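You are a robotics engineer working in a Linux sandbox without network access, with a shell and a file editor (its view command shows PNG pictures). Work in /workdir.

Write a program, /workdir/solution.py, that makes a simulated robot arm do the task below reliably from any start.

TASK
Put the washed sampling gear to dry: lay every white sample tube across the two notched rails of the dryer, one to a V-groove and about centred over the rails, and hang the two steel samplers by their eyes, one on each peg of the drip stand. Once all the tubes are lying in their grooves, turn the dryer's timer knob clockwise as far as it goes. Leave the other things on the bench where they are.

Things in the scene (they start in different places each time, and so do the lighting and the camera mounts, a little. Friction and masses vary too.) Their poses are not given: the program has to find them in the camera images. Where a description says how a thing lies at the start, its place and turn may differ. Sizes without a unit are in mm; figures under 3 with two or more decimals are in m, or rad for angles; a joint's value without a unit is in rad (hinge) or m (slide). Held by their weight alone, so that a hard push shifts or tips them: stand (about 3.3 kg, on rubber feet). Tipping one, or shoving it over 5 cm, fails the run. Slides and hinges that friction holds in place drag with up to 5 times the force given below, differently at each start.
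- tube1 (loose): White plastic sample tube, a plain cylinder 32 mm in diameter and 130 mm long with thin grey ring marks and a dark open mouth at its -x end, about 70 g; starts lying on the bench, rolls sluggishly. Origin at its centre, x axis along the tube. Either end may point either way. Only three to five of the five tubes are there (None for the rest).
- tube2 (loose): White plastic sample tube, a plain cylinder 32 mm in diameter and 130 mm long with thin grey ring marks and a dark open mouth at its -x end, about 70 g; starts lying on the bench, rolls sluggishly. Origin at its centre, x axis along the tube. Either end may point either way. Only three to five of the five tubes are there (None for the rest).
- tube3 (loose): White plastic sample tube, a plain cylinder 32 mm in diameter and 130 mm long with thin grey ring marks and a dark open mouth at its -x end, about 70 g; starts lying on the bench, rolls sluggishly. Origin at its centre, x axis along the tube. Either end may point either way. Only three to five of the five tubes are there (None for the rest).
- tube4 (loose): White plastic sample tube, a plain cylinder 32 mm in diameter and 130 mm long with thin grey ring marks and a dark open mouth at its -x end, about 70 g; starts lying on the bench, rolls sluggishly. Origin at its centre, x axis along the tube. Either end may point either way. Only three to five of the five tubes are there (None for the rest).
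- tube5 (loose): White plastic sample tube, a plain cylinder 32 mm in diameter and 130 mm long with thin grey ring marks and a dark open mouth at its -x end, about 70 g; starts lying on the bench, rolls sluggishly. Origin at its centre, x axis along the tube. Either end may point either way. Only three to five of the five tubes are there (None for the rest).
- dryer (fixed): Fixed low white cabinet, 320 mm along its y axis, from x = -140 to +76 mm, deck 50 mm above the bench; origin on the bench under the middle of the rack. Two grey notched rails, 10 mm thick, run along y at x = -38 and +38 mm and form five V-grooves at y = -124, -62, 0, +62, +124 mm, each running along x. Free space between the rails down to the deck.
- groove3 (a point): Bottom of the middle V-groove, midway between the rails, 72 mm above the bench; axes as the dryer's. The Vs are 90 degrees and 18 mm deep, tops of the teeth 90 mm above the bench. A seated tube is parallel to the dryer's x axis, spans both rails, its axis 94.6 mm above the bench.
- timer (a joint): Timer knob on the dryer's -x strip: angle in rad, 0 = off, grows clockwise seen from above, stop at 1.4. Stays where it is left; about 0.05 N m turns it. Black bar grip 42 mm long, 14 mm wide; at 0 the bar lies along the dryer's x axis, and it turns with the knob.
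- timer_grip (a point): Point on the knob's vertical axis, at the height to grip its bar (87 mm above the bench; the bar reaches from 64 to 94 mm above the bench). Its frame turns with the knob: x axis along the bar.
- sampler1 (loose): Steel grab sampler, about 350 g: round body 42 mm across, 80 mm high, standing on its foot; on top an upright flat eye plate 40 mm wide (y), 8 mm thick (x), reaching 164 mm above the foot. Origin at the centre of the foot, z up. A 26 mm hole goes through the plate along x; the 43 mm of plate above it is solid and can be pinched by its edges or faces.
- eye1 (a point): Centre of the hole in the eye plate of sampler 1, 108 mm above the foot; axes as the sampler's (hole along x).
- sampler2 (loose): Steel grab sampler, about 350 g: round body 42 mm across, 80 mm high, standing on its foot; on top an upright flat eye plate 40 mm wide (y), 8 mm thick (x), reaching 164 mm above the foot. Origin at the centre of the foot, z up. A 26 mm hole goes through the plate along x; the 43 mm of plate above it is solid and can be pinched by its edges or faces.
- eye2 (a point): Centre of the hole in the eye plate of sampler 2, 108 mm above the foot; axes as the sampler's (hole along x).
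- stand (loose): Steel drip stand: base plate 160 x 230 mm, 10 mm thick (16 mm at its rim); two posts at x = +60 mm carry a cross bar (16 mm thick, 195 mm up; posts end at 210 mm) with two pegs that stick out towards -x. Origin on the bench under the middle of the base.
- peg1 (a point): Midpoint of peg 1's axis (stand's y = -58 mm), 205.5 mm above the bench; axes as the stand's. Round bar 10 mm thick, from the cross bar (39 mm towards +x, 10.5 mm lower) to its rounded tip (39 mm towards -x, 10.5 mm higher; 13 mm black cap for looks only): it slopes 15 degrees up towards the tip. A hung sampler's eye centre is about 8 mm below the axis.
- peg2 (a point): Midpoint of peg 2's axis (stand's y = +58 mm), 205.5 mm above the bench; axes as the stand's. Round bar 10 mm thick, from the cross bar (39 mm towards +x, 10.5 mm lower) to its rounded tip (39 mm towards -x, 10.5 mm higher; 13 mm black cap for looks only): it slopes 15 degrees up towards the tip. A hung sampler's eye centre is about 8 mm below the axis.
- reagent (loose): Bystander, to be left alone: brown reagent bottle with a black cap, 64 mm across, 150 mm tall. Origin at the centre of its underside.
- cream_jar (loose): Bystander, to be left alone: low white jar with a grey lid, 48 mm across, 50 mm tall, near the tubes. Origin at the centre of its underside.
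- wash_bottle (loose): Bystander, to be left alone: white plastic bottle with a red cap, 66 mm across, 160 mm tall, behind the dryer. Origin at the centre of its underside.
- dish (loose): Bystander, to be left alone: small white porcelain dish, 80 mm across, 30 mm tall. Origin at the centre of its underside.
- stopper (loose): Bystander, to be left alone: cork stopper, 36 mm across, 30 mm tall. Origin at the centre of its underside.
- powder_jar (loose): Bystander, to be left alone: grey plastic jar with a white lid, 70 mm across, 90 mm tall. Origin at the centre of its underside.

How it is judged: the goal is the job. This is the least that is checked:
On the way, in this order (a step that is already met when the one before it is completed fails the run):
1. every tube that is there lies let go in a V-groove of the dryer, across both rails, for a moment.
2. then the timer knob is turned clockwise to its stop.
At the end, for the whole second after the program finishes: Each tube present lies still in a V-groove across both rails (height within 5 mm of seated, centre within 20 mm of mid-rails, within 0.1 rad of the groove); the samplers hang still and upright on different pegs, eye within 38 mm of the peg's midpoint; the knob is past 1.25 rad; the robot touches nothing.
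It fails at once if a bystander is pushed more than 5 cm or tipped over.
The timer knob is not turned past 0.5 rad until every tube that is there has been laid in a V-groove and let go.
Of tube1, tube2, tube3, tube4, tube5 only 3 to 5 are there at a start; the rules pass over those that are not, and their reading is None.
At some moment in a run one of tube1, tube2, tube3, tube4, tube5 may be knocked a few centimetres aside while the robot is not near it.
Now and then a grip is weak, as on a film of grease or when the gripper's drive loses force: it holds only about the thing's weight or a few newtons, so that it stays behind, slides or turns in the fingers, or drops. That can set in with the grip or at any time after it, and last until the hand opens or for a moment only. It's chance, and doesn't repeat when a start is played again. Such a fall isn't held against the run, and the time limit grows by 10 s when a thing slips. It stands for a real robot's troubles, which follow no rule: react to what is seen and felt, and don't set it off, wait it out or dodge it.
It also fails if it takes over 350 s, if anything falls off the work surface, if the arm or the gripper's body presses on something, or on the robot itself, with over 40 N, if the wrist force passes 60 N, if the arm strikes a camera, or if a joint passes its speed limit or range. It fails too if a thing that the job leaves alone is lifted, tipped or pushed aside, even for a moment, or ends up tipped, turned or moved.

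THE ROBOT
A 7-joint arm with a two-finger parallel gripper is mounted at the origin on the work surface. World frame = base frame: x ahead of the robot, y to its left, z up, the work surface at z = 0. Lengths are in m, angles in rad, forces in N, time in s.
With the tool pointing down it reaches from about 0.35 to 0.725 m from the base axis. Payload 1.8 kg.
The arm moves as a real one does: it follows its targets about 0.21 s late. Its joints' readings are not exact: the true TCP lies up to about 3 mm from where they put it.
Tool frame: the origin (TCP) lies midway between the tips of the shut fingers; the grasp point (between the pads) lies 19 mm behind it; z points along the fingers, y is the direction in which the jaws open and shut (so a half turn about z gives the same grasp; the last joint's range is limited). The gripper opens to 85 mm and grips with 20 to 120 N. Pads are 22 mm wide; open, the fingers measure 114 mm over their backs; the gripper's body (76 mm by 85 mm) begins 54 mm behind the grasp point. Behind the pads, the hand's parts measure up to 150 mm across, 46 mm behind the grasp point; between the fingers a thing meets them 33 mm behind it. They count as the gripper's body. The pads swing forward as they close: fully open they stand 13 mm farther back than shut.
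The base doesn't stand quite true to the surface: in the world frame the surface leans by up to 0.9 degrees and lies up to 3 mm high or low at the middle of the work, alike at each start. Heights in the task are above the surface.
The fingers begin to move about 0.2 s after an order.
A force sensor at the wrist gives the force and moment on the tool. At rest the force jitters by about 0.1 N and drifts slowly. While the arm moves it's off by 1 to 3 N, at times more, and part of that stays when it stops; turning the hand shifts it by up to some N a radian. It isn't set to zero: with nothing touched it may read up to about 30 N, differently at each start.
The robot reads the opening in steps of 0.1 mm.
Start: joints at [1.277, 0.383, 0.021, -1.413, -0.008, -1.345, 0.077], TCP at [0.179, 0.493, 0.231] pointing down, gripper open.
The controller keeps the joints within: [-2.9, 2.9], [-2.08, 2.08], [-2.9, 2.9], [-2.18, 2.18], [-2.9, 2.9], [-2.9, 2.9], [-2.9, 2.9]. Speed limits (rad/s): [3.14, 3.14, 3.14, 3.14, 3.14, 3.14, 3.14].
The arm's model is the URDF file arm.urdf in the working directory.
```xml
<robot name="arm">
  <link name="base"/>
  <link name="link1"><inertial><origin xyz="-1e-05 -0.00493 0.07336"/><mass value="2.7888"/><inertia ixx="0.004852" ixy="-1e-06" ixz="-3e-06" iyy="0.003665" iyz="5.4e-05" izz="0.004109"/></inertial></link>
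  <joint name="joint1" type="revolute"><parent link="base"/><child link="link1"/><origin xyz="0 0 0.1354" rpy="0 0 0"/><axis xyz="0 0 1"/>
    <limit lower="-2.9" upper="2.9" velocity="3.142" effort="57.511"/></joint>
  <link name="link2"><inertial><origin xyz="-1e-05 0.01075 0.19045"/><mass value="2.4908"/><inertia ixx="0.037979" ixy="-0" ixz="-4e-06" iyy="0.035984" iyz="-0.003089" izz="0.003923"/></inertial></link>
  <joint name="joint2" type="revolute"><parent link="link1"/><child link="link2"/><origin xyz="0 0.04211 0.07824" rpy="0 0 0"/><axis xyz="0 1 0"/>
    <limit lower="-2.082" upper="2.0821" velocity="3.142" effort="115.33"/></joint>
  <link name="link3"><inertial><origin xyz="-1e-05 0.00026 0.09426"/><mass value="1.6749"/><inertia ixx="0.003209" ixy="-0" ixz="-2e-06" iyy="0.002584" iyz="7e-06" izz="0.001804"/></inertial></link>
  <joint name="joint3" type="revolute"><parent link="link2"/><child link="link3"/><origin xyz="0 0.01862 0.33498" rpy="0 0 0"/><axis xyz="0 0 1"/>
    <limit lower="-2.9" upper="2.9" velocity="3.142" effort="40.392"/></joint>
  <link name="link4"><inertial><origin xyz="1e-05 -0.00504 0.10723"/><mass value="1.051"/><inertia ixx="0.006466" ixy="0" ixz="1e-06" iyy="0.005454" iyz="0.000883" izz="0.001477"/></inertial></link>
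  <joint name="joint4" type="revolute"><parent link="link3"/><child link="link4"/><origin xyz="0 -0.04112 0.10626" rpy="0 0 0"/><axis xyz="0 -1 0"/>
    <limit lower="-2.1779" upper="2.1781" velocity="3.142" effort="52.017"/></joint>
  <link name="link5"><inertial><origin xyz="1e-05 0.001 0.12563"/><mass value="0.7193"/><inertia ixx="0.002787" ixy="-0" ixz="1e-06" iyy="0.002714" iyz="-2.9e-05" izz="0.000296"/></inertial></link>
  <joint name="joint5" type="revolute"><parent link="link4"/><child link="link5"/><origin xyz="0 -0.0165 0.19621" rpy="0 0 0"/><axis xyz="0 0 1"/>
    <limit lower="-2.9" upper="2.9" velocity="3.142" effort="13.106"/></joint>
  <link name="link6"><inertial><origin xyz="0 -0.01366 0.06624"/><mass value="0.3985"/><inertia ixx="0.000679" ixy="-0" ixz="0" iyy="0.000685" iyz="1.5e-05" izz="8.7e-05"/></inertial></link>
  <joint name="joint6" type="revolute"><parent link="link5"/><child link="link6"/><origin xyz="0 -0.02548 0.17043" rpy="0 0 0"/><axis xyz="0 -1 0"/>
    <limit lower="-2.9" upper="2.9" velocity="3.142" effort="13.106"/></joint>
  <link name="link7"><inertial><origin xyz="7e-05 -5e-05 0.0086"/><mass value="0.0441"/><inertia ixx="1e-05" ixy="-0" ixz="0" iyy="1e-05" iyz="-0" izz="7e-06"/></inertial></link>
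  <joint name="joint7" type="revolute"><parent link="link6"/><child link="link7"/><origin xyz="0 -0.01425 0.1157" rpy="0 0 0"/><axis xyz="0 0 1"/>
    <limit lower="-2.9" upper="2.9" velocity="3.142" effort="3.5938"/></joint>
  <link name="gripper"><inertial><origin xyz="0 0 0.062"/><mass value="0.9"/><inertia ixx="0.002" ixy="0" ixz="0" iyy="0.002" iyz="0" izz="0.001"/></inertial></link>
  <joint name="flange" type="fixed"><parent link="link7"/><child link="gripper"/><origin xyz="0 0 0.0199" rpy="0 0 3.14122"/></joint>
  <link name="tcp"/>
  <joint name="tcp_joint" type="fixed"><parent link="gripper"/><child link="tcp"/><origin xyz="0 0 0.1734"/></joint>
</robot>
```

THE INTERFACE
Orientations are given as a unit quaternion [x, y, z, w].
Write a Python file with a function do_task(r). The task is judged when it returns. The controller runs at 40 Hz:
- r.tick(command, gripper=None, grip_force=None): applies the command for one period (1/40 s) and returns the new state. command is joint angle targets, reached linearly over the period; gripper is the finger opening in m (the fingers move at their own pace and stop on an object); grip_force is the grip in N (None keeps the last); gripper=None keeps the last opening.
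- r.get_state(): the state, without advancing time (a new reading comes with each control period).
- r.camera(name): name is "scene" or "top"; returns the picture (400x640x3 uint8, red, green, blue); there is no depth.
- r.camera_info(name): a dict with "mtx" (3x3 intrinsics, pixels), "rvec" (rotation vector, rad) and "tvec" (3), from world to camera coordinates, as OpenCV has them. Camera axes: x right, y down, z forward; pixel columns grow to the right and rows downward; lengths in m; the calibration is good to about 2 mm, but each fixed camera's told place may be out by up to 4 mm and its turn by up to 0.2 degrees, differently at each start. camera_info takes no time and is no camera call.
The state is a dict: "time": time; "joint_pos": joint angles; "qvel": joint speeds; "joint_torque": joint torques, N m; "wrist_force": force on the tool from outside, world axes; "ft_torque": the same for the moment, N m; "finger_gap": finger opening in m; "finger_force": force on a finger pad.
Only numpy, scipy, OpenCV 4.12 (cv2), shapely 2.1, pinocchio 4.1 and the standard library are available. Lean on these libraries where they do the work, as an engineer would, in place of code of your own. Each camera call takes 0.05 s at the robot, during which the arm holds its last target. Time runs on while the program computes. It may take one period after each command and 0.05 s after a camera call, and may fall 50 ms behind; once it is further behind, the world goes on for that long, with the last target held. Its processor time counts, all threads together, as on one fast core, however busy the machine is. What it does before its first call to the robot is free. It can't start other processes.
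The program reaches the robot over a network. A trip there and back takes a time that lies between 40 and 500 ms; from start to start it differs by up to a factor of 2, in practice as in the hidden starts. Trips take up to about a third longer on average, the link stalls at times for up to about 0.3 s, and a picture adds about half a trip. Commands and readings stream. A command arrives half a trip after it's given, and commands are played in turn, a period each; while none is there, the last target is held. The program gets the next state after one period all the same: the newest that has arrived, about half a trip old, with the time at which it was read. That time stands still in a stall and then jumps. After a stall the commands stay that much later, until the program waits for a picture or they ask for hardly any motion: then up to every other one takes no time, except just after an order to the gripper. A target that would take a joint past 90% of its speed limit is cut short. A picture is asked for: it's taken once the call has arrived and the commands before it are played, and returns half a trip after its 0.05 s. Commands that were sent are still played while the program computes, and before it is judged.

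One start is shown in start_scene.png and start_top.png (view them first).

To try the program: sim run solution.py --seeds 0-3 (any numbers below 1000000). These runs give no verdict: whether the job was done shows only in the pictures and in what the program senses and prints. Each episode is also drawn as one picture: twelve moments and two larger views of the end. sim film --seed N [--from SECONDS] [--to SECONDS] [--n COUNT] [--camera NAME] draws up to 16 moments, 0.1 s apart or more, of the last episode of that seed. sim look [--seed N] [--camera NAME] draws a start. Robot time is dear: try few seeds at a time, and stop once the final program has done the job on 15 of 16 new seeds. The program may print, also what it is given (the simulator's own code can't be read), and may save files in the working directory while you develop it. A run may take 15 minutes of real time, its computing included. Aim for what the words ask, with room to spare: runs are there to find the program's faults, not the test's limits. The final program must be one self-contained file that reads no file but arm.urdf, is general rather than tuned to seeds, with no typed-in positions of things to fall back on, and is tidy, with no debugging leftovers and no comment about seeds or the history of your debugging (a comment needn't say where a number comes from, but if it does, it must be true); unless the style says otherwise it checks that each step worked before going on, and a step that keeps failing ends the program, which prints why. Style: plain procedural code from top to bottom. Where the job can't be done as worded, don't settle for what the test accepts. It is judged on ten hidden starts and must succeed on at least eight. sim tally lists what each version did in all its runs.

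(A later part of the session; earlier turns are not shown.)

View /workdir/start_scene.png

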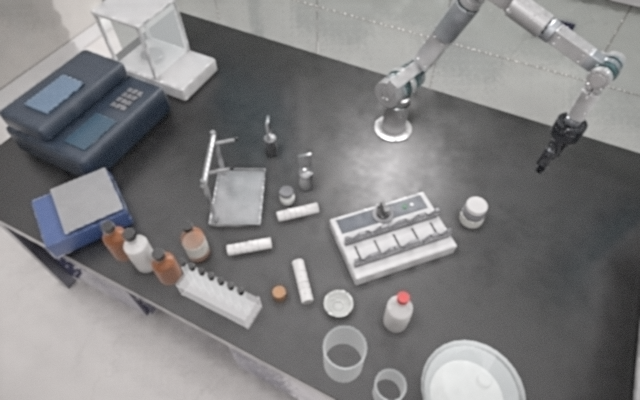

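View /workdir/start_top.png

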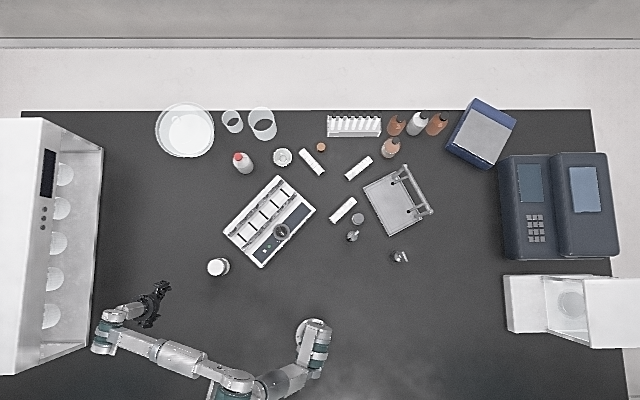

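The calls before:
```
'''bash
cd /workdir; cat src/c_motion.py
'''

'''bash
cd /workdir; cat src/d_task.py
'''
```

```text
# ---------------------------------------------------------------- the arm
# The hand's pose is a position and a rotation matrix. `arm` holds the robot, its model, the last
# joint targets and the newest state.

def connect(robot):
    model = pin.buildModelFromUrdf("arm.urdf")
    state = robot.get_state()
    arm = {"robot": robot, "model": model, "data": model.createData(), "tcp": model.getFrameId("tcp"),
           "target": np.array(state["joint_pos"], float), "state": state}
    arm["home"], arm["home_joints"] = hand_pose(arm)[0], arm["target"]
    return arm


def hand_pose(arm, joints=None):
    """The hand's pose for the given joint angles, by default for the last targets."""
    pin.framesForwardKinematics(arm["model"], arm["data"], np.asarray(arm["target"] if joints is None else joints))
    frame = BENCH.actInv(arm["data"].oMf[arm["tcp"]])
    return frame.translation.copy(), frame.rotation.copy()


def pointing_down(yaw):
    """The hand pointing down, with its pads' width along yaw and its jaws closing across it."""
    return rotation(yaw) @ np.diag([1.0, -1.0, -1.0])


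def azimuth(point):
    return np.arctan2(point[1], point[0])


def hand_yaw(point, yaw, near=None):
    """Of the two yaws that give the same grasp, one that suits the last joint's range, if it can be near `near`."""
    middle = azimuth(point) + (0 if near is None else np.clip(wrap(near - azimuth(point)), -0.7, 0.7))
    return middle + wrap(yaw - middle, np.pi)


def lean_into_reach(position, turn):
    """Lean the hand just enough to keep the wrist where the elbow can put it."""
    axis = rotation(azimuth(position))[:, 1]
    for _ in range(200):
        stretch = np.linalg.norm(position - WRIST_LENGTH * turn[:, 2] - SHOULDER_HEIGHT * UP)
        excess = stretch - np.clip(stretch, 0.39, 0.798)
        if abs(excess) < 1e-5:
            break
        turn = pin.exp3(-axis * np.clip(3 * excess, -0.05, 0.05)) @ turn
    return turn


def solve_joints(arm, position, turn, joints):
    """Inverse kinematics from nearby joint angles. Joint 3 is left alone, which keeps the elbow up."""
    turn = lean_into_reach(position, turn)
    joints = joints.copy()
    for _ in range(60):
        now, now_turn = hand_pose(arm, joints)
        error = np.r_[BENCH.rotation @ (position - now), BENCH.rotation @ pin.log3(turn @ now_turn.T)]
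        if np.abs(error).max() < 1e-6:
            break
        jacobian = pin.computeFrameJacobian(arm["model"], arm["data"], joints, arm["tcp"], pin.LOCAL_WORLD_ALIGNED)
        jacobian[:, 2] = 0
        joints += jacobian.T @ np.linalg.solve(jacobian @ jacobian.T + 1e-5 * np.eye(6), error)
    if np.abs(error).max() > 1e-3 or np.any(np.abs(joints) > arm["model"].upperPositionLimit - 0.01):
        raise RuntimeError(f"the arm cannot reach {position.round(3)}")
    return joints


def is_comfortable(arm, position, turn):
    """Whether the arm can take a pose with its wrist well bent, away from where it would have to flip."""
    joints = arm["home_joints"].copy()
    joints[0] = azimuth(position)
    joints[6] = wrap(azimuth(position) - azimuth(turn[:, 0]))
    try:
        joints = solve_joints(arm, position, turn, joints)
    except RuntimeError:
        return False
    return joints[5] < -0.3 and abs(joints[4]) < 1.2 and abs(joints[6]) < 2.75


def tick(arm, joints=None, gap=None, force=None):
    if joints is not None:
        arm["target"] = joints
    arm["state"] = arm["robot"].tick(arm["target"], gripper=gap, grip_force=force)


def wait(arm, seconds):
    """Hold still for a span of the robot's own time. Returns the states read meanwhile."""
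    states = [arm["state"]]
    while arm["state"]["time"] < states[0]["time"] + seconds:
        tick(arm)
        states.append(arm["state"])
    return states


def settle(arm):
    """Wait until the arm has caught up with its targets, or has stopped against something."""
    start = arm["state"]["time"]
    while np.abs(arm["state"]["joint_pos"] - arm["target"]).max() > 0.004 and arm["state"]["time"] < start + 1.5:
        tick(arm)


def load(state):
    return np.r_[state["wrist_force"], state["ft_torque"]]


def resting_load(arm):
    """The force and moment on the wrist with the arm at rest."""
    settle(arm)
    return np.mean([load(state) for state in wait(arm, 0.3)[-8:]], axis=0)


def measured_pose(arm):
    return hand_pose(arm, arm["state"]["joint_pos"])


def follow(arm, path, duration, stop=None, steady=False):
    """Follow path(u), u from 0 to 1. If stop() comes true, return to where that was and say so."""
    knots = np.linspace(0, 1, 31)
    joints = [arm["target"]]
    for u in knots[1:]:
        joints.append(solve_joints(arm, *path(u), joints[-1]))
    spline = CubicSpline(knots, joints)
    duration = max(duration, np.abs(spline(knots, 1)).max(), 0.3)
    count = int(np.ceil(duration / DT))
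    for u in np.arange(1, count + 1) / count:
        tick(arm, spline(u if steady else u ** 3 * (10 - 15 * u + 6 * u * u)))
        if stop and stop():
            reached = np.array(arm["state"]["joint_pos"])
            for left in (3, 2, 1):
                tick(arm, arm["target"] + (reached - arm["target"]) / left)
            return True
    return False


def move(arm, position, turn=None, speed=0.22, **options):
    """Move the hand in a straight line at the given mean speed."""
    start, start_turn = hand_pose(arm)
    spin = np.zeros(3) if turn is None else pin.log3(turn @ start_turn.T)
    distance = np.linalg.norm(position - start)
    duration = max(distance / speed, np.sqrt(distance / 0.2))
    return follow(arm, lambda u: (start + u * (position - start), pin.exp3(u * spin) @ start_turn), duration, **options)


def feel(arm, position, speed, limit, turn=None, rest=None):
    """Creep towards a position until something pushes back. Returns where that was, or None."""
    rest = resting_load(arm) if rest is None else rest
    heading = position - hand_pose(arm)[0]
    heading /= np.linalg.norm(heading)
    readings = []

    def pushed():
        readings.append((rest - load(arm["state"]))[:3] @ heading)
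        return len(readings) > 1 and min(readings[-2:]) > limit

    if move(arm, position, turn, speed, stop=pushed, steady=True):
        return hand_pose(arm)[0]
    start = arm["state"]["time"]
    while np.linalg.norm(measured_pose(arm)[0] - position) > 0.0006:
        tick(arm)
        if pushed():
            tick(arm, np.array(arm["state"]["joint_pos"]))
            return hand_pose(arm)[0]
        if arm["state"]["time"] > start + 1.2:
            break
    return None


def set_fingers(arm, gap, force=None, speed=0.15):
    """Move the fingers and wait until they arrive or stop on something. Returns their gap."""
    start = arm["state"]["finger_gap"]
    for step in np.linspace(start, gap, int(abs(gap - start) / (speed * DT)) + 2)[1:]:
        tick(arm, gap=step, force=force)
    ordered = arm["state"]["time"]
    while abs(arm["state"]["finger_gap"] - gap) > 0.0015 and arm["state"]["time"] < ordered + 1.5:
        gaps = [state["finger_gap"] for state in wait(arm, 0.2)]
        if np.ptp(gaps) < 0.0004 and abs(gaps[-1] - start) > 0.002:
            break
    return arm["state"]["finger_gap"]


def holding(arm, width):
    return abs(arm["state"]["finger_gap"] - width) < 0.004


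def close_on(arm, width, force):
    """Close the fingers gently. Returns whether they stopped on something of that width."""
    set_fingers(arm, max(width - 0.014, 0), force, 0.05)
    return holding(arm, width)


# ---------------------------------------------------------------- keeping clear
# An obstacle is (footprint, bottom, top).

def obstacles(scene, leave_out=None):
    dryer, stand = scene["dryer"], scene["stand"]
    found = [(shape.buffer(0.002), 0, BYSTANDERS[name][1]) for name, shape in scene["bystanders"].items()]
    found += [
        (dryer_footprint(dryer), 0, 0.05), (disc(place(dryer, KNOB), 0.022), 0, 0.094),
        (stand_footprint(stand), 0, 0.01), (stand_footprint(stand).boundary.buffer(0.004), 0, 0.016),
        (footprint(stand, 0.052, 0.068, -0.1, 0.1), 0.187, 0.203)]
    for side in (-1, 1):
        found.append((footprint(dryer, side * 0.033, side * 0.043, -0.155, 0.155), 0, 0.09))
        found.append((disc(place(stand, (0.06, side * 0.097, 0)), 0.01), 0, 0.21))
    for y in PEGS:
        found.append((footprint(stand, -0.023, 0.06, y - PEG_RADIUS, y + PEG_RADIUS), 0.19, 0.221))
        if y in scene["hung"]:
            found.append((footprint(stand, 0.0, 0.07, y - SAMPLER_RADIUS, y + SAMPLER_RADIUS), 0.08, 0.254))
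    for tube in scene["tubes"]:
        if tube is not leave_out:
            # Brushing a tube does no harm, so it counts a little smaller than it is.
            top = tube[2] + TUBE_RADIUS + TUBE_HALF * abs(np.sin(tube[4]))
            found.append((tube_footprint(tube).buffer(-0.004), 0, top))
    for sampler in scene["standing"]:
        if sampler is not leave_out:
            found.append((disc(sampler, SAMPLER_RADIUS), 0, sampler[2] + 0.08))
            found.append((footprint(sampler, -0.005, 0.005, -0.02, 0.02), 0, sampler[2] + SAMPLER_HEIGHT))
    return found


def hand_boxes(position, turn, gap):
    """The corners of boxes that enclose the fingers, the gripper's body and the wrist."""
    half = gap / 2
    # Each box: from and to behind the fingertips, half thickness, half width along the jaws.
    layers = [(0, 0.037, 0.011, half + 0.015), (0.037, 0.046, 0.016, half + 0.024), (0.046, 0.07, 0.02, half + 0.033),
              (0.07, 0.11, 0.02, 0.07), (0.07, 0.12, 0.039, 0.044), (0.12, 0.17, 0.039, 0.044),
              (0.17, 0.24, 0.045, 0.045), (0.24, 0.35, 0.07, 0.07)]
    boxes = [corners(-thick, thick, -wide, wide, -far, -near) for near, far, thick, wide in layers]
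    return np.array(boxes) @ turn.T + position


def hand_clearance(things, position, turn, gap):
    """The least distance from the hand to any of the obstacles, negative if they overlap."""
    shapes, bottoms, tops = (np.array(column) for column in zip(*things))
    boxes = hand_boxes(position, turn, gap)
    hulls = shapely.convex_hull(shapely.multipoints(boxes[..., :2]))[:, None]
    vertical = np.maximum(boxes[..., 2].min(axis=1)[:, None] - tops, bottoms - boxes[..., 2].max(axis=1)[:, None])
    sideways = shapely.distance(hulls, shapes)
    for box, thing in np.argwhere((sideways == 0) & (vertical < 0)):
        sideways[box, thing] = -hulls[box, 0].intersection(shapes[thing]).area / 0.022
    return np.maximum(sideways, vertical).min()


def travel(arm, things, position, turn, below=0.0, radius=0.085, speed=0.45, stay_up=False):
    """Go up, across and down to a pose, over the obstacles within `radius`, with `below` hanging from the hand."""
    start, start_turn = hand_pose(arm)
    ends = np.array([(np.hypot(*point[:2]), azimuth(point)) for point in (start, position)])
    frames = rotation(-ends[0, 1]) @ start_turn, rotation(-ends[1, 1]) @ turn
    # Yaw is blended apart from lean, so that the last joint never takes the way round the back.
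    yaws = [azimuth(frame[:, 0]) for frame in frames]
    leans = [pin.log3(frame @ pointing_down(yaw).T) for frame, yaw in zip(frames, yaws)]

    def path(u, height=0.0):
        reach, bearing = ends[0] + u * (ends[1] - ends[0])
        frame = pin.exp3(leans[0] + u * (leans[1] - leans[0])) @ pointing_down(yaws[0] + u * (yaws[1] - yaws[0]))
        return rotation(bearing) @ (reach, 0, height), rotation(bearing) @ frame

    track = shapely.MultiPoint([path(u)[0][:2] for u in np.linspace(0, 1, 80)])
    height = max([start[2], position[2]] + [top + below + 0.018 for shape, _, top in things if shape.distance(track) < radius])
    if height > start[2] + 0.001:
        move(arm, np.r_[start[:2], height])
    follow(arm, lambda u: path(u, height), 0.5 + np.linalg.norm((position - start)[:2]) / speed)
    if height > position[2] + 0.001 and not stay_up:
        move(arm, position, turn)


def back_off(arm, distance):
    """Draw the hand back along its fingers."""
    position, turn = hand_pose(arm)
    move(arm, position - distance * turn[:, 2], speed=0.08)


def look(arm, scene):
    """Take the arm out of the way, look with both cameras and find the tubes."""
    travel(arm, obstacles(scene), arm["home"], pointing_down(azimuth(arm["home"])))
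    wait(arm, 0.2)
    scene["views"] = [make_view(camera, arm["robot"].camera(name), empty)
                      for camera, name, empty in zip(scene["cameras"], CAMERAS, scene["empties"])]
    scene["tubes"] = find_tubes(scene["views"], scene)
    follow_bystanders(scene["views"], scene)
```

```text
# ---------------------------------------------------------------- grasping things that lie

def plan_grasp(arm, things, pose, radius, alongs, leans, seat_yaw=None):
    """The best grasp across a cylinder. Places along it and leans along it are listed in order of preference."""
    best = {"merit": -1.0, "room": -1.0, "pose": pose}
    for roll, (rank, lean), along in itertools.product((0, 0.2, -0.2), enumerate(leans), alongs):
        cost = 0.1 * abs(along - alongs[0]) + 0.002 * rank + 0.03 * abs(roll)
        if best["merit"] >= AMPLE_ROOM - cost:
            continue
        centre = place(pose, (along, 0, 0))
        flip = hand_yaw(centre, pose[3], seat_yaw) - pose[3]
        if seat_yaw is not None and abs(along) > 0.025:
            # A tube held near an end must point ahead, to keep the hand from the bottle behind the dryer.
            flip = np.pi * (along > 0)
        turn = lean_into_reach(centre, pin.rpy.rpyToMatrix(roll, lean - pose[4], pose[3]) @ pointing_down(flip))
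        for slack, aside in OPENINGS:
            play, gap = min(slack / 2 - abs(aside), AMPLE_ROOM), 2 * radius + slack
            if best["merit"] >= play - cost:
                continue
            position = centre + aside * turn[:, 1] + FINGER_DEPTH * turn[:, 2]
            position[2] += max(0, pose[2] - radius + 0.002 - hand_boxes(position, turn, gap)[..., 2].min())
            room = min(hand_clearance(things, position, turn, gap), play)
            if room - cost > best["merit"] and is_comfortable(arm, position, turn):
                best = {"merit": room - cost, "room": room, "position": position, "turn": turn, "gap": gap,
                        "along": along, "lean": lean, "pose": pose}
    return best


def carried_to(grasp, goal):
    """The hand's pose that puts a grasped thing at the goal pose."""
    jaws = grasp["turn"][:, 1]
    centred = grasp["position"] - (grasp["position"] - grasp["pose"][:3]) @ jaws * jaws
    return place(goal, unplace(grasp["pose"], centred)), rotation(*goal[3:]) @ rotation(*grasp["pose"][3:]).T @ grasp["turn"]


def hover(arm, scene, grasp):
    tick(arm, gap=grasp["gap"])
    travel(arm, obstacles(scene), grasp["position"] - 0.04 * grasp["turn"][:, 2], grasp["turn"])


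def descend(arm, grasp, speed):
    """From the hover, feel the way down to the grasp. Returns whether the hand got there."""
    start = hand_pose(arm)[0]
    touch = feel(arm, grasp["position"], speed, 4, grasp["turn"])
    if touch is None or np.linalg.norm(touch - grasp["position"]) < 0.005:
        return True
    print("the fingers landed on something")
    move(arm, start)
    return False


def lift(arm, grasp, width, force, least_weight=0.0):
    """Grip and lift a little. A grip that feels weak or bears no weight is let go and taken again."""
    position = hand_pose(arm)[0]
    for _ in range(3):
        empty = resting_load(arm) if least_weight else None
        if not close_on(arm, width, force):
            print("the fingers did not close on the thing")
            set_fingers(arm, grasp["gap"], speed=0.05)
            break
        move(arm, position + 0.012 * UP, speed=0.025)
        bears = not least_weight or (empty - resting_load(arm))[2] > least_weight
        print("lift", arm["state"]["finger_gap"], arm["state"]["finger_force"], None if empty is None else (empty - load(arm["state"]))[2])
        if bears and holding(arm, width) and arm["state"]["finger_force"] > 0.6 * force:
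            return True
        print("the grip is weak")
        feel(arm, position, 0.012, 2.5)
        set_fingers(arm, grasp["gap"], speed=0.05)
        move(arm, position, speed=0.02)
    back_off(arm, 0.045)
    return False


# ---------------------------------------------------------------- samplers

def feel_for_peg(arm, scene, peg):
    """Touch a peg from both sides and move the stand's pose sideways to where the arm feels it."""
    stand = scene["stand"]
    astride = place(stand, peg_point(peg, -0.012)) - 0.014 * UP
    turn, side = pointing_down(hand_yaw(astride, stand[3])), rotation(stand[3])[:, 1]
    tick(arm, gap=0.036, force=40)
    travel(arm, obstacles(scene), astride + 0.026 * UP, turn)
    rest = resting_load(arm)
    if feel(arm, astride, 0.02, 3, turn, rest) is None:
        play = arm["state"]["finger_gap"] - 2 * PEG_RADIUS
        move(arm, astride + 0.004 * side, turn, 0.012)
        first = feel(arm, astride + play * side, 0.005, 1.5, turn, rest)
        if first is not None:
            move(arm, first - (play - 0.005) * side, turn, 0.03)
            second = feel(arm, first - (play + 0.008) * side, 0.005, 1.5, turn)
            if second is not None and abs((first - second) @ side - play) < 0.004:
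                shift = ((first + second) / 2 - astride) @ side * side
                print("peg shift", shift @ side, (first - second) @ side - play)
                stand[:3] += shift
                move(arm, astride + shift, turn)
                move(arm, astride + shift + 0.04 * UP, turn)
                return True
    print("could not feel the peg where it was seen")
    move(arm, hand_pose(arm)[0] + 0.04 * UP, turn)
    return False


def plan_pinch(scene, sampler, yaw, grip, gaps):
    """The pinch of an upright sampler's plate that is widest and most upright while it has room."""
    things, position = obstacles(scene, sampler), sampler[:3] + grip * UP
    options = []
    for lean, gap in itertools.product((0, 0.3, -0.3), gaps):
        turn = rotation(yaw, lean) @ pointing_down(hand_yaw(position, yaw) - yaw)
        room = min(hand_clearance(things, position, turn, gap), 0.006)
        options.append({"merit": room - 0.01 * abs(lean), "room": room, "position": position, "turn": turn,
                        "gap": gap, "pose": sampler})
    return max(options, key=lambda option: option["merit"])


def straddle_plate(arm, scene, grasp):
    """Come down with the fingers on either side of a sampler's plate. Returns whether that worked."""
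    tick(arm, gap=grasp["gap"])
    rise = grasp["pose"][2] + SAMPLER_HEIGHT + 0.008 - grasp["position"][2]
    above = grasp["position"] + rise / grasp["turn"][2, 2] * grasp["turn"][:, 2]
    travel(arm, obstacles(scene, grasp["pose"]), above, grasp["turn"])
    return descend(arm, grasp, 0.03)


def pick_sampler(arm, scene, sampler):
    """Square the plate by pinching its faces, then lift it by its edges, which centres its eye."""
    def plan_edges(spin):
        return plan_pinch(scene, sampler, sampler[3] + spin, SAMPLER_GRIP, (0.066, 0.058, 0.052))

    faces = plan_pinch(scene, sampler, sampler[3] + np.pi / 2, 0.134, (0.04, 0.032, 0.026))
    print("sampler", sampler, faces["room"], faces["gap"])
    if faces["room"] > 0:
        if not straddle_plate(arm, scene, faces):
            return None
        squared = close_on(arm, PLATE_THICKNESS, 60)
        if squared:
            # Where its edges are hard to get at, the sampler is turned on its foot.
            things = obstacles(scene, sampler)
            spins = [0] + [spin for spin in (0.4, -0.4, 0.8, -0.8, 1.2, -1.2)
                           if hand_clearance(things, faces["position"], rotation(spin) @ faces["turn"], 0.026) > 0.002]
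            spin = max(spins, key=lambda spin: plan_edges(spin)["merit"] - 0.002 * abs(spin))
            print("spin", spin)
            if spin:
                move(arm, faces["position"], rotation(spin) @ faces["turn"])
                settle(arm)
                sampler[3] += spin
        set_fingers(arm, max(0.026, arm["state"]["finger_gap"] + 0.01), speed=0.06)
        back_off(arm, 0.038)
        if not squared:
            print("the fingers missed the sampler's plate")
            return None
    edges = plan_edges(0)
    print("edges", edges["room"], edges["gap"])
    if edges["room"] < -0.008:
        raise RuntimeError("there is no room to grasp a sampler")
    return edges if straddle_plate(arm, scene, edges) and lift(arm, edges, PLATE_WIDTH, 80, 1.8) else None


def set_down(arm, position, gap, retreat):
    """Lower what is held until it stands on something, let go and draw back."""
    feel(arm, position - 0.004 * UP, 0.012, 2.5)
    set_fingers(arm, gap, speed=0.05)
    back_off(arm, retreat)


def hanging_pose(stand, peg, along):
    return np.r_[place(stand, peg_point(peg, along)) - (EYE_HEIGHT + 0.008) * UP, stand[3], 0]


def hang_sampler(arm, scene, grasp, peg):
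    """Thread the held sampler on a peg and let go. Failing that, put it back. Returns whether it hangs."""
    stand, sampler = scene["stand"], grasp["pose"]

    def hand_at(along, yaw):
        # The eye is held a little high, as a sampler can only slide down in the fingers.
        return carried_to(grasp, np.r_[place(stand, peg_point(peg, along)) + (0.002 - EYE_HEIGHT) * UP, yaw, 0])

    def awkwardness(yaw):
        position, turn = hand_at(0, yaw)
        return abs(wrap(azimuth(turn[:, 0]) - azimuth(position))) - 10 * turn[:, 2] @ rotation(stand[3])[:, 0]

    yaw = min((stand[3], stand[3] + np.pi), key=awkwardness)
    front, turn = hand_at(-0.08, yaw)
    things = obstacles(scene, sampler)
    travel(arm, things, front, turn, SAMPLER_GRIP, 0.032, 0.3)
    move(arm, hand_at(-0.056, yaw)[0], turn, 0.05)
    rest, inside = resting_load(arm), hand_at(0.002, yaw)[0]
    if (holding(arm, PLATE_WIDTH) and feel(arm, hand_at(-0.032, yaw)[0], 0.01, 2.5, turn, rest) is None
            and feel(arm, inside, 0.025, 3.5, turn, rest) is None):
        seat = feel(arm, inside - 0.018 * UP, 0.006, 1.8, turn, rest)
        print("seat", None if seat is None else seat - inside, arm["state"]["finger_force"])
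        if seat is not None and holding(arm, PLATE_WIDTH):
            set_fingers(arm, 0.06, speed=0.05)
            back_off(arm, 0.052)
            scene["hung"][peg] = hanging_pose(stand, peg, 0.014)
            return True
        move(arm, inside, turn, 0.03)
    if not holding(arm, PLATE_WIDTH):
        print("the sampler slipped out of the fingers")
        set_fingers(arm, 0.06)
        back_off(arm, 0.05)
        return False
    print("the sampler's eye did not go over the peg")
    move(arm, front, turn, 0.05)
    travel(arm, things, grasp["position"] + 0.045 * UP, grasp["turn"], SAMPLER_GRIP + 0.03, 0.032, 0.3)
    set_down(arm, grasp["position"], grasp["gap"], 0.05)
    return False


def right_sampler(arm, scene, fallen):
    """Take a fallen sampler by its body to a free spot and stand it up, or lay it there if the grasp forbids that."""
    things = obstacles(scene)
    grasp = plan_grasp(arm, things, fallen, SAMPLER_RADIUS, (0.042, 0.03, 0.054, 0.018, 0.066), (0.4, 0.25, 0, -0.35, -0.7))
    print("fallen", fallen, grasp)
    if grasp["room"] < -0.005:
        raise RuntimeError("there is no room to grasp the fallen sampler")
    upright = grasp["lean"] > 0 and grasp["along"] > 0.025
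    height, pitch = (0, np.pi / 2) if upright else (SAMPLER_RADIUS, 0)
    goals = [np.r_[rotation(bearing)[:2, 0] * reach, height, bearing + side * np.pi / 2, pitch]
             for reach in (0.42, 0.48) for bearing in np.arange(-1.25, 0.3, 0.1) for side in (-1, 1)]

    def merit(goal):
        around = min(shape.distance(shapely.MultiPoint(axis_points(goal, 0, SAMPLER_HEIGHT)[:, :2])) for shape, _, _ in things)
        room = min(hand_clearance(things, *carried_to(grasp, goal), 0.075), around - 0.04, 0.05)
        return room - 0.02 * np.linalg.norm(goal[:2] - fallen[:2])

    goal = max((goal for goal in goals if is_comfortable(arm, *carried_to(grasp, goal))), key=merit)
    position, turn = carried_to(grasp, goal)
    level_turn = carried_to(grasp, np.r_[goal[:4], 0])[1]
    hover(arm, scene, grasp)
    if not (descend(arm, grasp, 0.02) and lift(arm, grasp, 2 * SAMPLER_RADIUS, 100, 1.5)):
        return
    back_off(arm, 0.04)
    travel(arm, things, position + 0.06 * UP, level_turn, 0.025, 0.14, 0.3)
    move(arm, position + 0.06 * UP, turn)
    move(arm, position + 0.016 * UP)
    set_down(arm, position - 0.01 * UP, 0.075, 0.07)
    move(arm, np.r_[hand_pose(arm)[0][:2], 0.2])
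    move(arm, hand_pose(arm)[0], level_turn)


def find_hung_samplers(scene):
    """The samplers that the last pictures show on the pegs, by peg."""
    hung = {}
    for peg in PEGS:
        poses = [hanging_pose(scene["stand_seen"], peg, along) for along in np.arange(-0.03, 0.031, 0.003)]
        pose = most_new_edges(scene["views"], sampler_outline, poses, 1)[0]
        pose, strengths = fit(scene["views"], sampler_outline, pose, (0.002, 0.002, 0.002, 0.1, 0), new=True)
        print("hangs", peg, unplace(scene["stand"], pose[:3]), np.array(strengths))
        if sum(strengths) > 18:
            hung[peg] = pose
    return hung


def recount_samplers(scene):
    """Account for both samplers in the last pictures. Returns the pose of one that has fallen over, or None."""
    fits = [fit_standing_sampler(scene["views"], *pose[:4]) for pose in scene["standing"]]
    print("refit", fits)
    scene["standing"] = [pose for pose, score in fits if score > 30]
    if len(scene["standing"]) < len(PEGS):
        scene["hung"] = find_hung_samplers(scene)
    while len(scene["hung"]) + len(scene["standing"]) < len(PEGS):
        pose, has_fallen = find_dropped_sampler(scene["views"], scene)
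        print("dropped", DEBUG[-1])
        if has_fallen:
            return pose
        scene["standing"].append(pose)
    return None


def hang_next_sampler(arm, scene):
    """Try to hang the sampler nearest the stand on the free peg that is farthest from the other one."""
    stand = scene["stand"]
    sampler, *others = sorted(scene["standing"], key=lambda pose: np.linalg.norm(pose[:2] - stand[:2]))
    peg = max((y for y in PEGS if y not in scene["hung"]),
              key=lambda y: np.linalg.norm(place(stand, (-0.06, y, 0))[:2] - (others or [sampler])[0][:2]))
    scene["stand_felt"] = scene["stand_felt"] or feel_for_peg(arm, scene, peg)
    grasp = pick_sampler(arm, scene, sampler) if scene["stand_felt"] else None
    if grasp is None or not hang_sampler(arm, scene, grasp, peg):
        return False
    scene["standing"] = others
    return True


def hang_samplers(arm, scene):
    """Hang samplers, looking again after each setback, until the pictures show one on each peg."""
    for _ in range(MOST_SETBACKS + 2):
        seen = fit(scene["views"], stand_outline, scene["stand_seen"])[0]
        if np.linalg.norm((seen - scene["stand_seen"]) * (1, 1, 0, 0.1, 0)) > 0.003:
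            print("the stand has moved")
            scene.update(stand=seen, stand_seen=seen.copy(), stand_felt=False)
        fallen = recount_samplers(scene)
        if len(scene["hung"]) == len(PEGS):
            return
        if fallen is not None:
            print("a sampler has fallen over")
            right_sampler(arm, scene, fallen)
        else:
            while len(scene["hung"]) < len(PEGS) and hang_next_sampler(arm, scene):
                pass
        look(arm, scene)
    raise RuntimeError("hanging the samplers keeps failing")


# ---------------------------------------------------------------- tubes

def groove_of(scene, tube):
    """The groove in which a tube lies well seated, or None."""
    x, y, z = unplace(scene["dryer"], tube[:3])
    groove = min(GROOVES, key=lambda groove: abs(groove - y))
    square = abs(wrap(tube[3] - scene["dryer"][3], np.pi)) < 0.12 and abs(tube[4]) < 0.25
    return groove if square and abs(x) < 0.013 and abs(y - groove) < 0.008 and abs(z - SEAT_HEIGHT) < 0.01 else None


def free_groove(scene, tube):
    """The free groove farthest from where the tubes come from, so that none is carried over another."""
    dryer = scene["dryer"]
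    others = shapely.union_all([tube_footprint(other) for other in scene["tubes"] if other is not tube])
    free = [y for y in GROOVES if not others.intersects(footprint(dryer, -0.065, 0.065, y - 0.024, y + 0.024))]
    if not free:
        raise RuntimeError("no groove is free")
    return free[:scene["tube_count"] - sum(groove_of(scene, other) is not None for other in scene["tubes"])][-1]


def tube_was_knocked(arm, scene, tube):
    """Whether, seen from the side with the hand hovering, something white has turned up near the tube."""
    before = scene["views"][1]
    now = make_view(before["camera"], arm["robot"].camera(CAMERAS[1]))
    old, new = plan_view(before, tube[2], "soft"), plan_view(now, tube[2], "soft")
    white = np.median(along_axis(before, "soft", tube, -0.05, 0.05))
    area = np.sum(covered([tube_footprint(tube).buffer(0.045)]) & (new > old + 45) & (new > white - 30)) * CELL ** 2
    print("knock area", area)
    return area > 0.0004


def lay_tube(arm, scene, grasp):
    tube, dryer = grasp["pose"], scene["dryer"]
    groove = free_groove(scene, tube)
    print("tube", tube, {k: grasp[k] for k in ("room", "gap", "along", "lean")}, groove)
    hover(arm, scene, grasp)
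    if tube_was_knocked(arm, scene, tube):
        print("a tube has moved since the last look")
        return
    if not (descend(arm, grasp, 0.025) and lift(arm, grasp, 2 * TUBE_RADIUS, 40)):
        return
    seats = [carried_to(grasp, np.r_[place(dryer, (0, groove, SEAT_HEIGHT)), dryer[3] + flip, 0]) for flip in (0, np.pi)]
    seat, turn = min(seats, key=lambda pose: abs(wrap(azimuth(pose[1][:, 0]) - azimuth(pose[0]))))
    # Fingers that hold the tube near an end come down over a rail, so they let go higher.
    seat += (0.002 if abs(grasp["along"]) < 0.017 else 0.008) * UP
    things, radius = obstacles(scene, tube), 0.08 + abs(grasp["along"])
    # Turned before it is carried over the dryer, a tube that drops there lands square to the rails.
    travel(arm, things, hand_pose(arm)[0] + 0.03 * UP, turn, 0.01, radius, stay_up=True)
    travel(arm, things, seat + 0.016 * UP, turn, 0.01, radius, 0.3)
    settle(arm)
    if holding(arm, 2 * TUBE_RADIUS):
        touch = feel(arm, seat, 0.014, 2.5)
        print("touch", None if touch is None else touch - seat, arm["state"]["finger_force"])
    else:
        print("the tube slipped out of the fingers")
    set_fingers(arm, 0.046, speed=0.05)
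    back_off(arm, 0.035)


def plan_shove(arm, scene, tube):
    """A push along a hemmed-in tube's axis that leaves room to grasp it: (start, end, turn), or None."""
    things = obstacles(scene, tube)
    solid = shapely.union_all([shape for shape, bottom, _ in things if bottom == 0])
    for distance, sign in itertools.product((0.03, 0.05, 0.07, 0.09), (-1, 1)):
        shoved = np.r_[place(tube, (sign * distance, 0, 0)), tube[3:]]
        ahead = footprint(tube, sign * TUBE_HALF, sign * (TUBE_HALF + distance + 0.005), -0.011, 0.011)
        if ahead.intersects(solid) or plan_grasp(arm, things, shoved, TUBE_RADIUS, (sign * 0.048,), (0,))["room"] < 0.003:
            continue
        for roll, aside in itertools.product((0, 0.3, -0.3), (0, 0.005, -0.005, 0.01, -0.01)):
            start, end = (place(tube, (sign * x, aside, -0.006)) for x in (-TUBE_HALF - 0.024, -TUBE_HALF - 0.013 + distance))
            flip = hand_yaw(start, tube[3] + np.pi / 2) - tube[3]
            turn = pin.rpy.rpyToMatrix(roll, 0.0, tube[3]) @ pointing_down(flip)
            if all(hand_clearance(things, point, turn, 0) > 0.002 and is_comfortable(arm, point, turn)
                   for point in np.linspace(start, end, 4)):
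                return start, end, turn
    return None


def shove_a_tube(arm, scene, tubes):
    """Push one of the tubes into the open with the shut fingers. Returns whether there was a way to."""
    for tube in tubes:
        shove = plan_shove(arm, scene, tube) if tube[2] < 0.03 else None
        if shove:
            print("pushing a hemmed-in tube into the open")
            start, end, turn = shove
            grasp = {"position": start, "turn": turn, "gap": 0.0}
            hover(arm, scene, grasp)
            if descend(arm, grasp, 0.02):
                feel(arm, end, 0.025, 4, turn)
                move(arm, hand_pose(arm)[0] + 0.004 * (start - end) / np.linalg.norm(start - end))
                back_off(arm, 0.04)
            return True
    return False


def lay_tubes(arm, scene, easy_only=False):
    """Lay tubes, looking after each, until the pictures show them all seated or, if `easy_only`, all that have room."""
    alongs = sorted([-0.057, *np.arange(-0.048, 0.049, 0.008), 0.057], key=abs)
    for _ in range(scene["tube_count"] + MOST_SETBACKS + 1):
        loose = [tube for tube in scene["tubes"] if groove_of(scene, tube) is None]
        print("racked", [(unplace(scene["dryer"], t[:3]).round(3).tolist(), round(float(t[4]), 2)) for t in scene["tubes"] if t[2] > 0.03])
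        if not loose:
            if easy_only or len(scene["tubes"]) >= scene["tube_count"]:
                return
            look(arm, scene)
            if len(scene["tubes"]) < scene["tube_count"]:
                raise RuntimeError("a tube has gone out of sight")
            continue
        grasps = [plan_grasp(arm, obstacles(scene, tube), tube, TUBE_RADIUS, alongs, (0, 0.35, -0.35), scene["dryer"][3])
                  for tube in loose]
        # Of the tubes with room, those that block grooves go first, then those nearest the bench's edge.
        easy = [grasp for grasp in grasps if grasp["room"] > 0.004]
        if easy:
            lay_tube(arm, scene, max(easy, key=lambda grasp: (grasp["pose"][2] > 0.06, grasp["pose"][0] + 10 * grasp["merit"])))
        elif easy_only:
            return
        else:
            grasp = max(grasps, key=lambda grasp: grasp["merit"])
            if grasp["room"] > 0.001 or not shove_a_tube(arm, scene, loose):
                if grasp["room"] < -0.005:
                    raise RuntimeError("there is no room to grasp any of the remaining tubes")
                lay_tube(arm, scene, grasp)
        look(arm, scene)
    raise RuntimeError("laying the tubes keeps failing")


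# ---------------------------------------------------------------- the timer

def twist(arm, axis, zero_yaw, start, end, speed):
    """Turn the hand clockwise about the knob, giving way to it. Returns the moments that resisted."""
    moments = []
    for angle in np.linspace(start, end, int(abs(end - start) / (speed * DT)) + 2):
        position = axis + 0.8 * (measured_pose(arm)[0] - axis) * (1, 1, 0)
        tick(arm, solve_joints(arm, position, pointing_down(zero_yaw - angle), arm["target"]))
        moments.append(arm["state"]["ft_torque"][2])
    return moments


def turn_timer(arm, scene):
    dryer = scene["dryer"]
    axis = place(dryer, KNOB) + 0.074 * UP
    zero_yaw = hand_yaw(axis, dryer[3] - KNOB_STOP / 2) + KNOB_STOP / 2
    angle, gap = 0.0, 0.04
    for end in KNOB_STOP + np.array([0.045, 0.07, 0.1]):
        tick(arm, gap=gap)
        travel(arm, obstacles(scene), axis + 0.026 * UP, pointing_down(zero_yaw - angle))
        if feel(arm, axis, 0.02, 4) is None:
            set_fingers(arm, 0, 30, 0.04)
            gripped = axis + 0.8 * (measured_pose(arm)[0] - axis) * (1, 1, 0)
            print("knob", arm["state"]["finger_gap"], measured_pose(arm)[0] - axis)
            running = np.median(twist(arm, gripped, zero_yaw, angle, KNOB_STOP - 0.05, 0.45))
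            twist(arm, gripped, zero_yaw, KNOB_STOP - 0.05, end, 0.15)
            resistance = np.median([state["ft_torque"][2] for state in wait(arm, 0.9)[-8:]]) - running
            reached, held = wrap(zero_yaw - azimuth(measured_pose(arm)[1][:, 0])), arm["state"]["finger_gap"]
            print("knob", reached, held, resistance, running, measured_pose(arm)[0] - axis)
            twist(arm, gripped, zero_yaw, end, end - 0.035, 0.1)
            set_fingers(arm, max(held + 0.016, gap - 0.01), speed=0.02)
            back_off(arm, 0.04)
            if abs(held - KNOB_BAR) < 0.0025 and reached > KNOB_STOP - 0.04 and resistance > 0.15:
                return
            # A bar that lags behind the hand wedges the fingers open, which tells where it is.
            lag = np.interp(held, (KNOB_BAR, 0.021, 0.032, 0.043), (0, 0.3, 0.6, 1.2))
            angle, gap = float(np.clip(reached - lag - 0.2, 0, KNOB_STOP - 0.4)), 0.05
        else:
            back_off(arm, 0.03)
            gap = 0.056
        print("the timer knob did not reach its stop")
    raise RuntimeError("turning the timer keeps failing")


# ---------------------------------------------------------------- the job

def do_task(r):
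    try:
        arm = connect(r)
        scene = survey(r, arm["home"])
        lay_tubes(arm, scene, easy_only=True)
        hang_samplers(arm, scene)
        STILL(arm, scene)
        lay_tubes(arm, scene)
        turn_timer(arm, scene)
        look(arm, scene)
        lay_tubes(arm, scene)
        if len(find_hung_samplers(scene)) < len(PEGS):
            raise RuntimeError("a sampler no longer hangs on its peg")
        STILL(arm, scene)
        print("done: the samplers hang, the tubes lie in their grooves and the timer is at its stop")
    except RuntimeError as reason:
        print("stopped:", reason)


def STILL(arm, scene):
    pics = [make_view(scene["cameras"][1], arm["robot"].camera("scene")) for _ in range(4)]
    sd = np.std([p["soft"] for p in pics], axis=0)
    print("still", [float(np.sort(sd[silhouettes(pics[0], [], [pose]) > 0])[-25:].mean().round(2)) for pose in (*scene["hung"].values(), scene["dryer"])])
```

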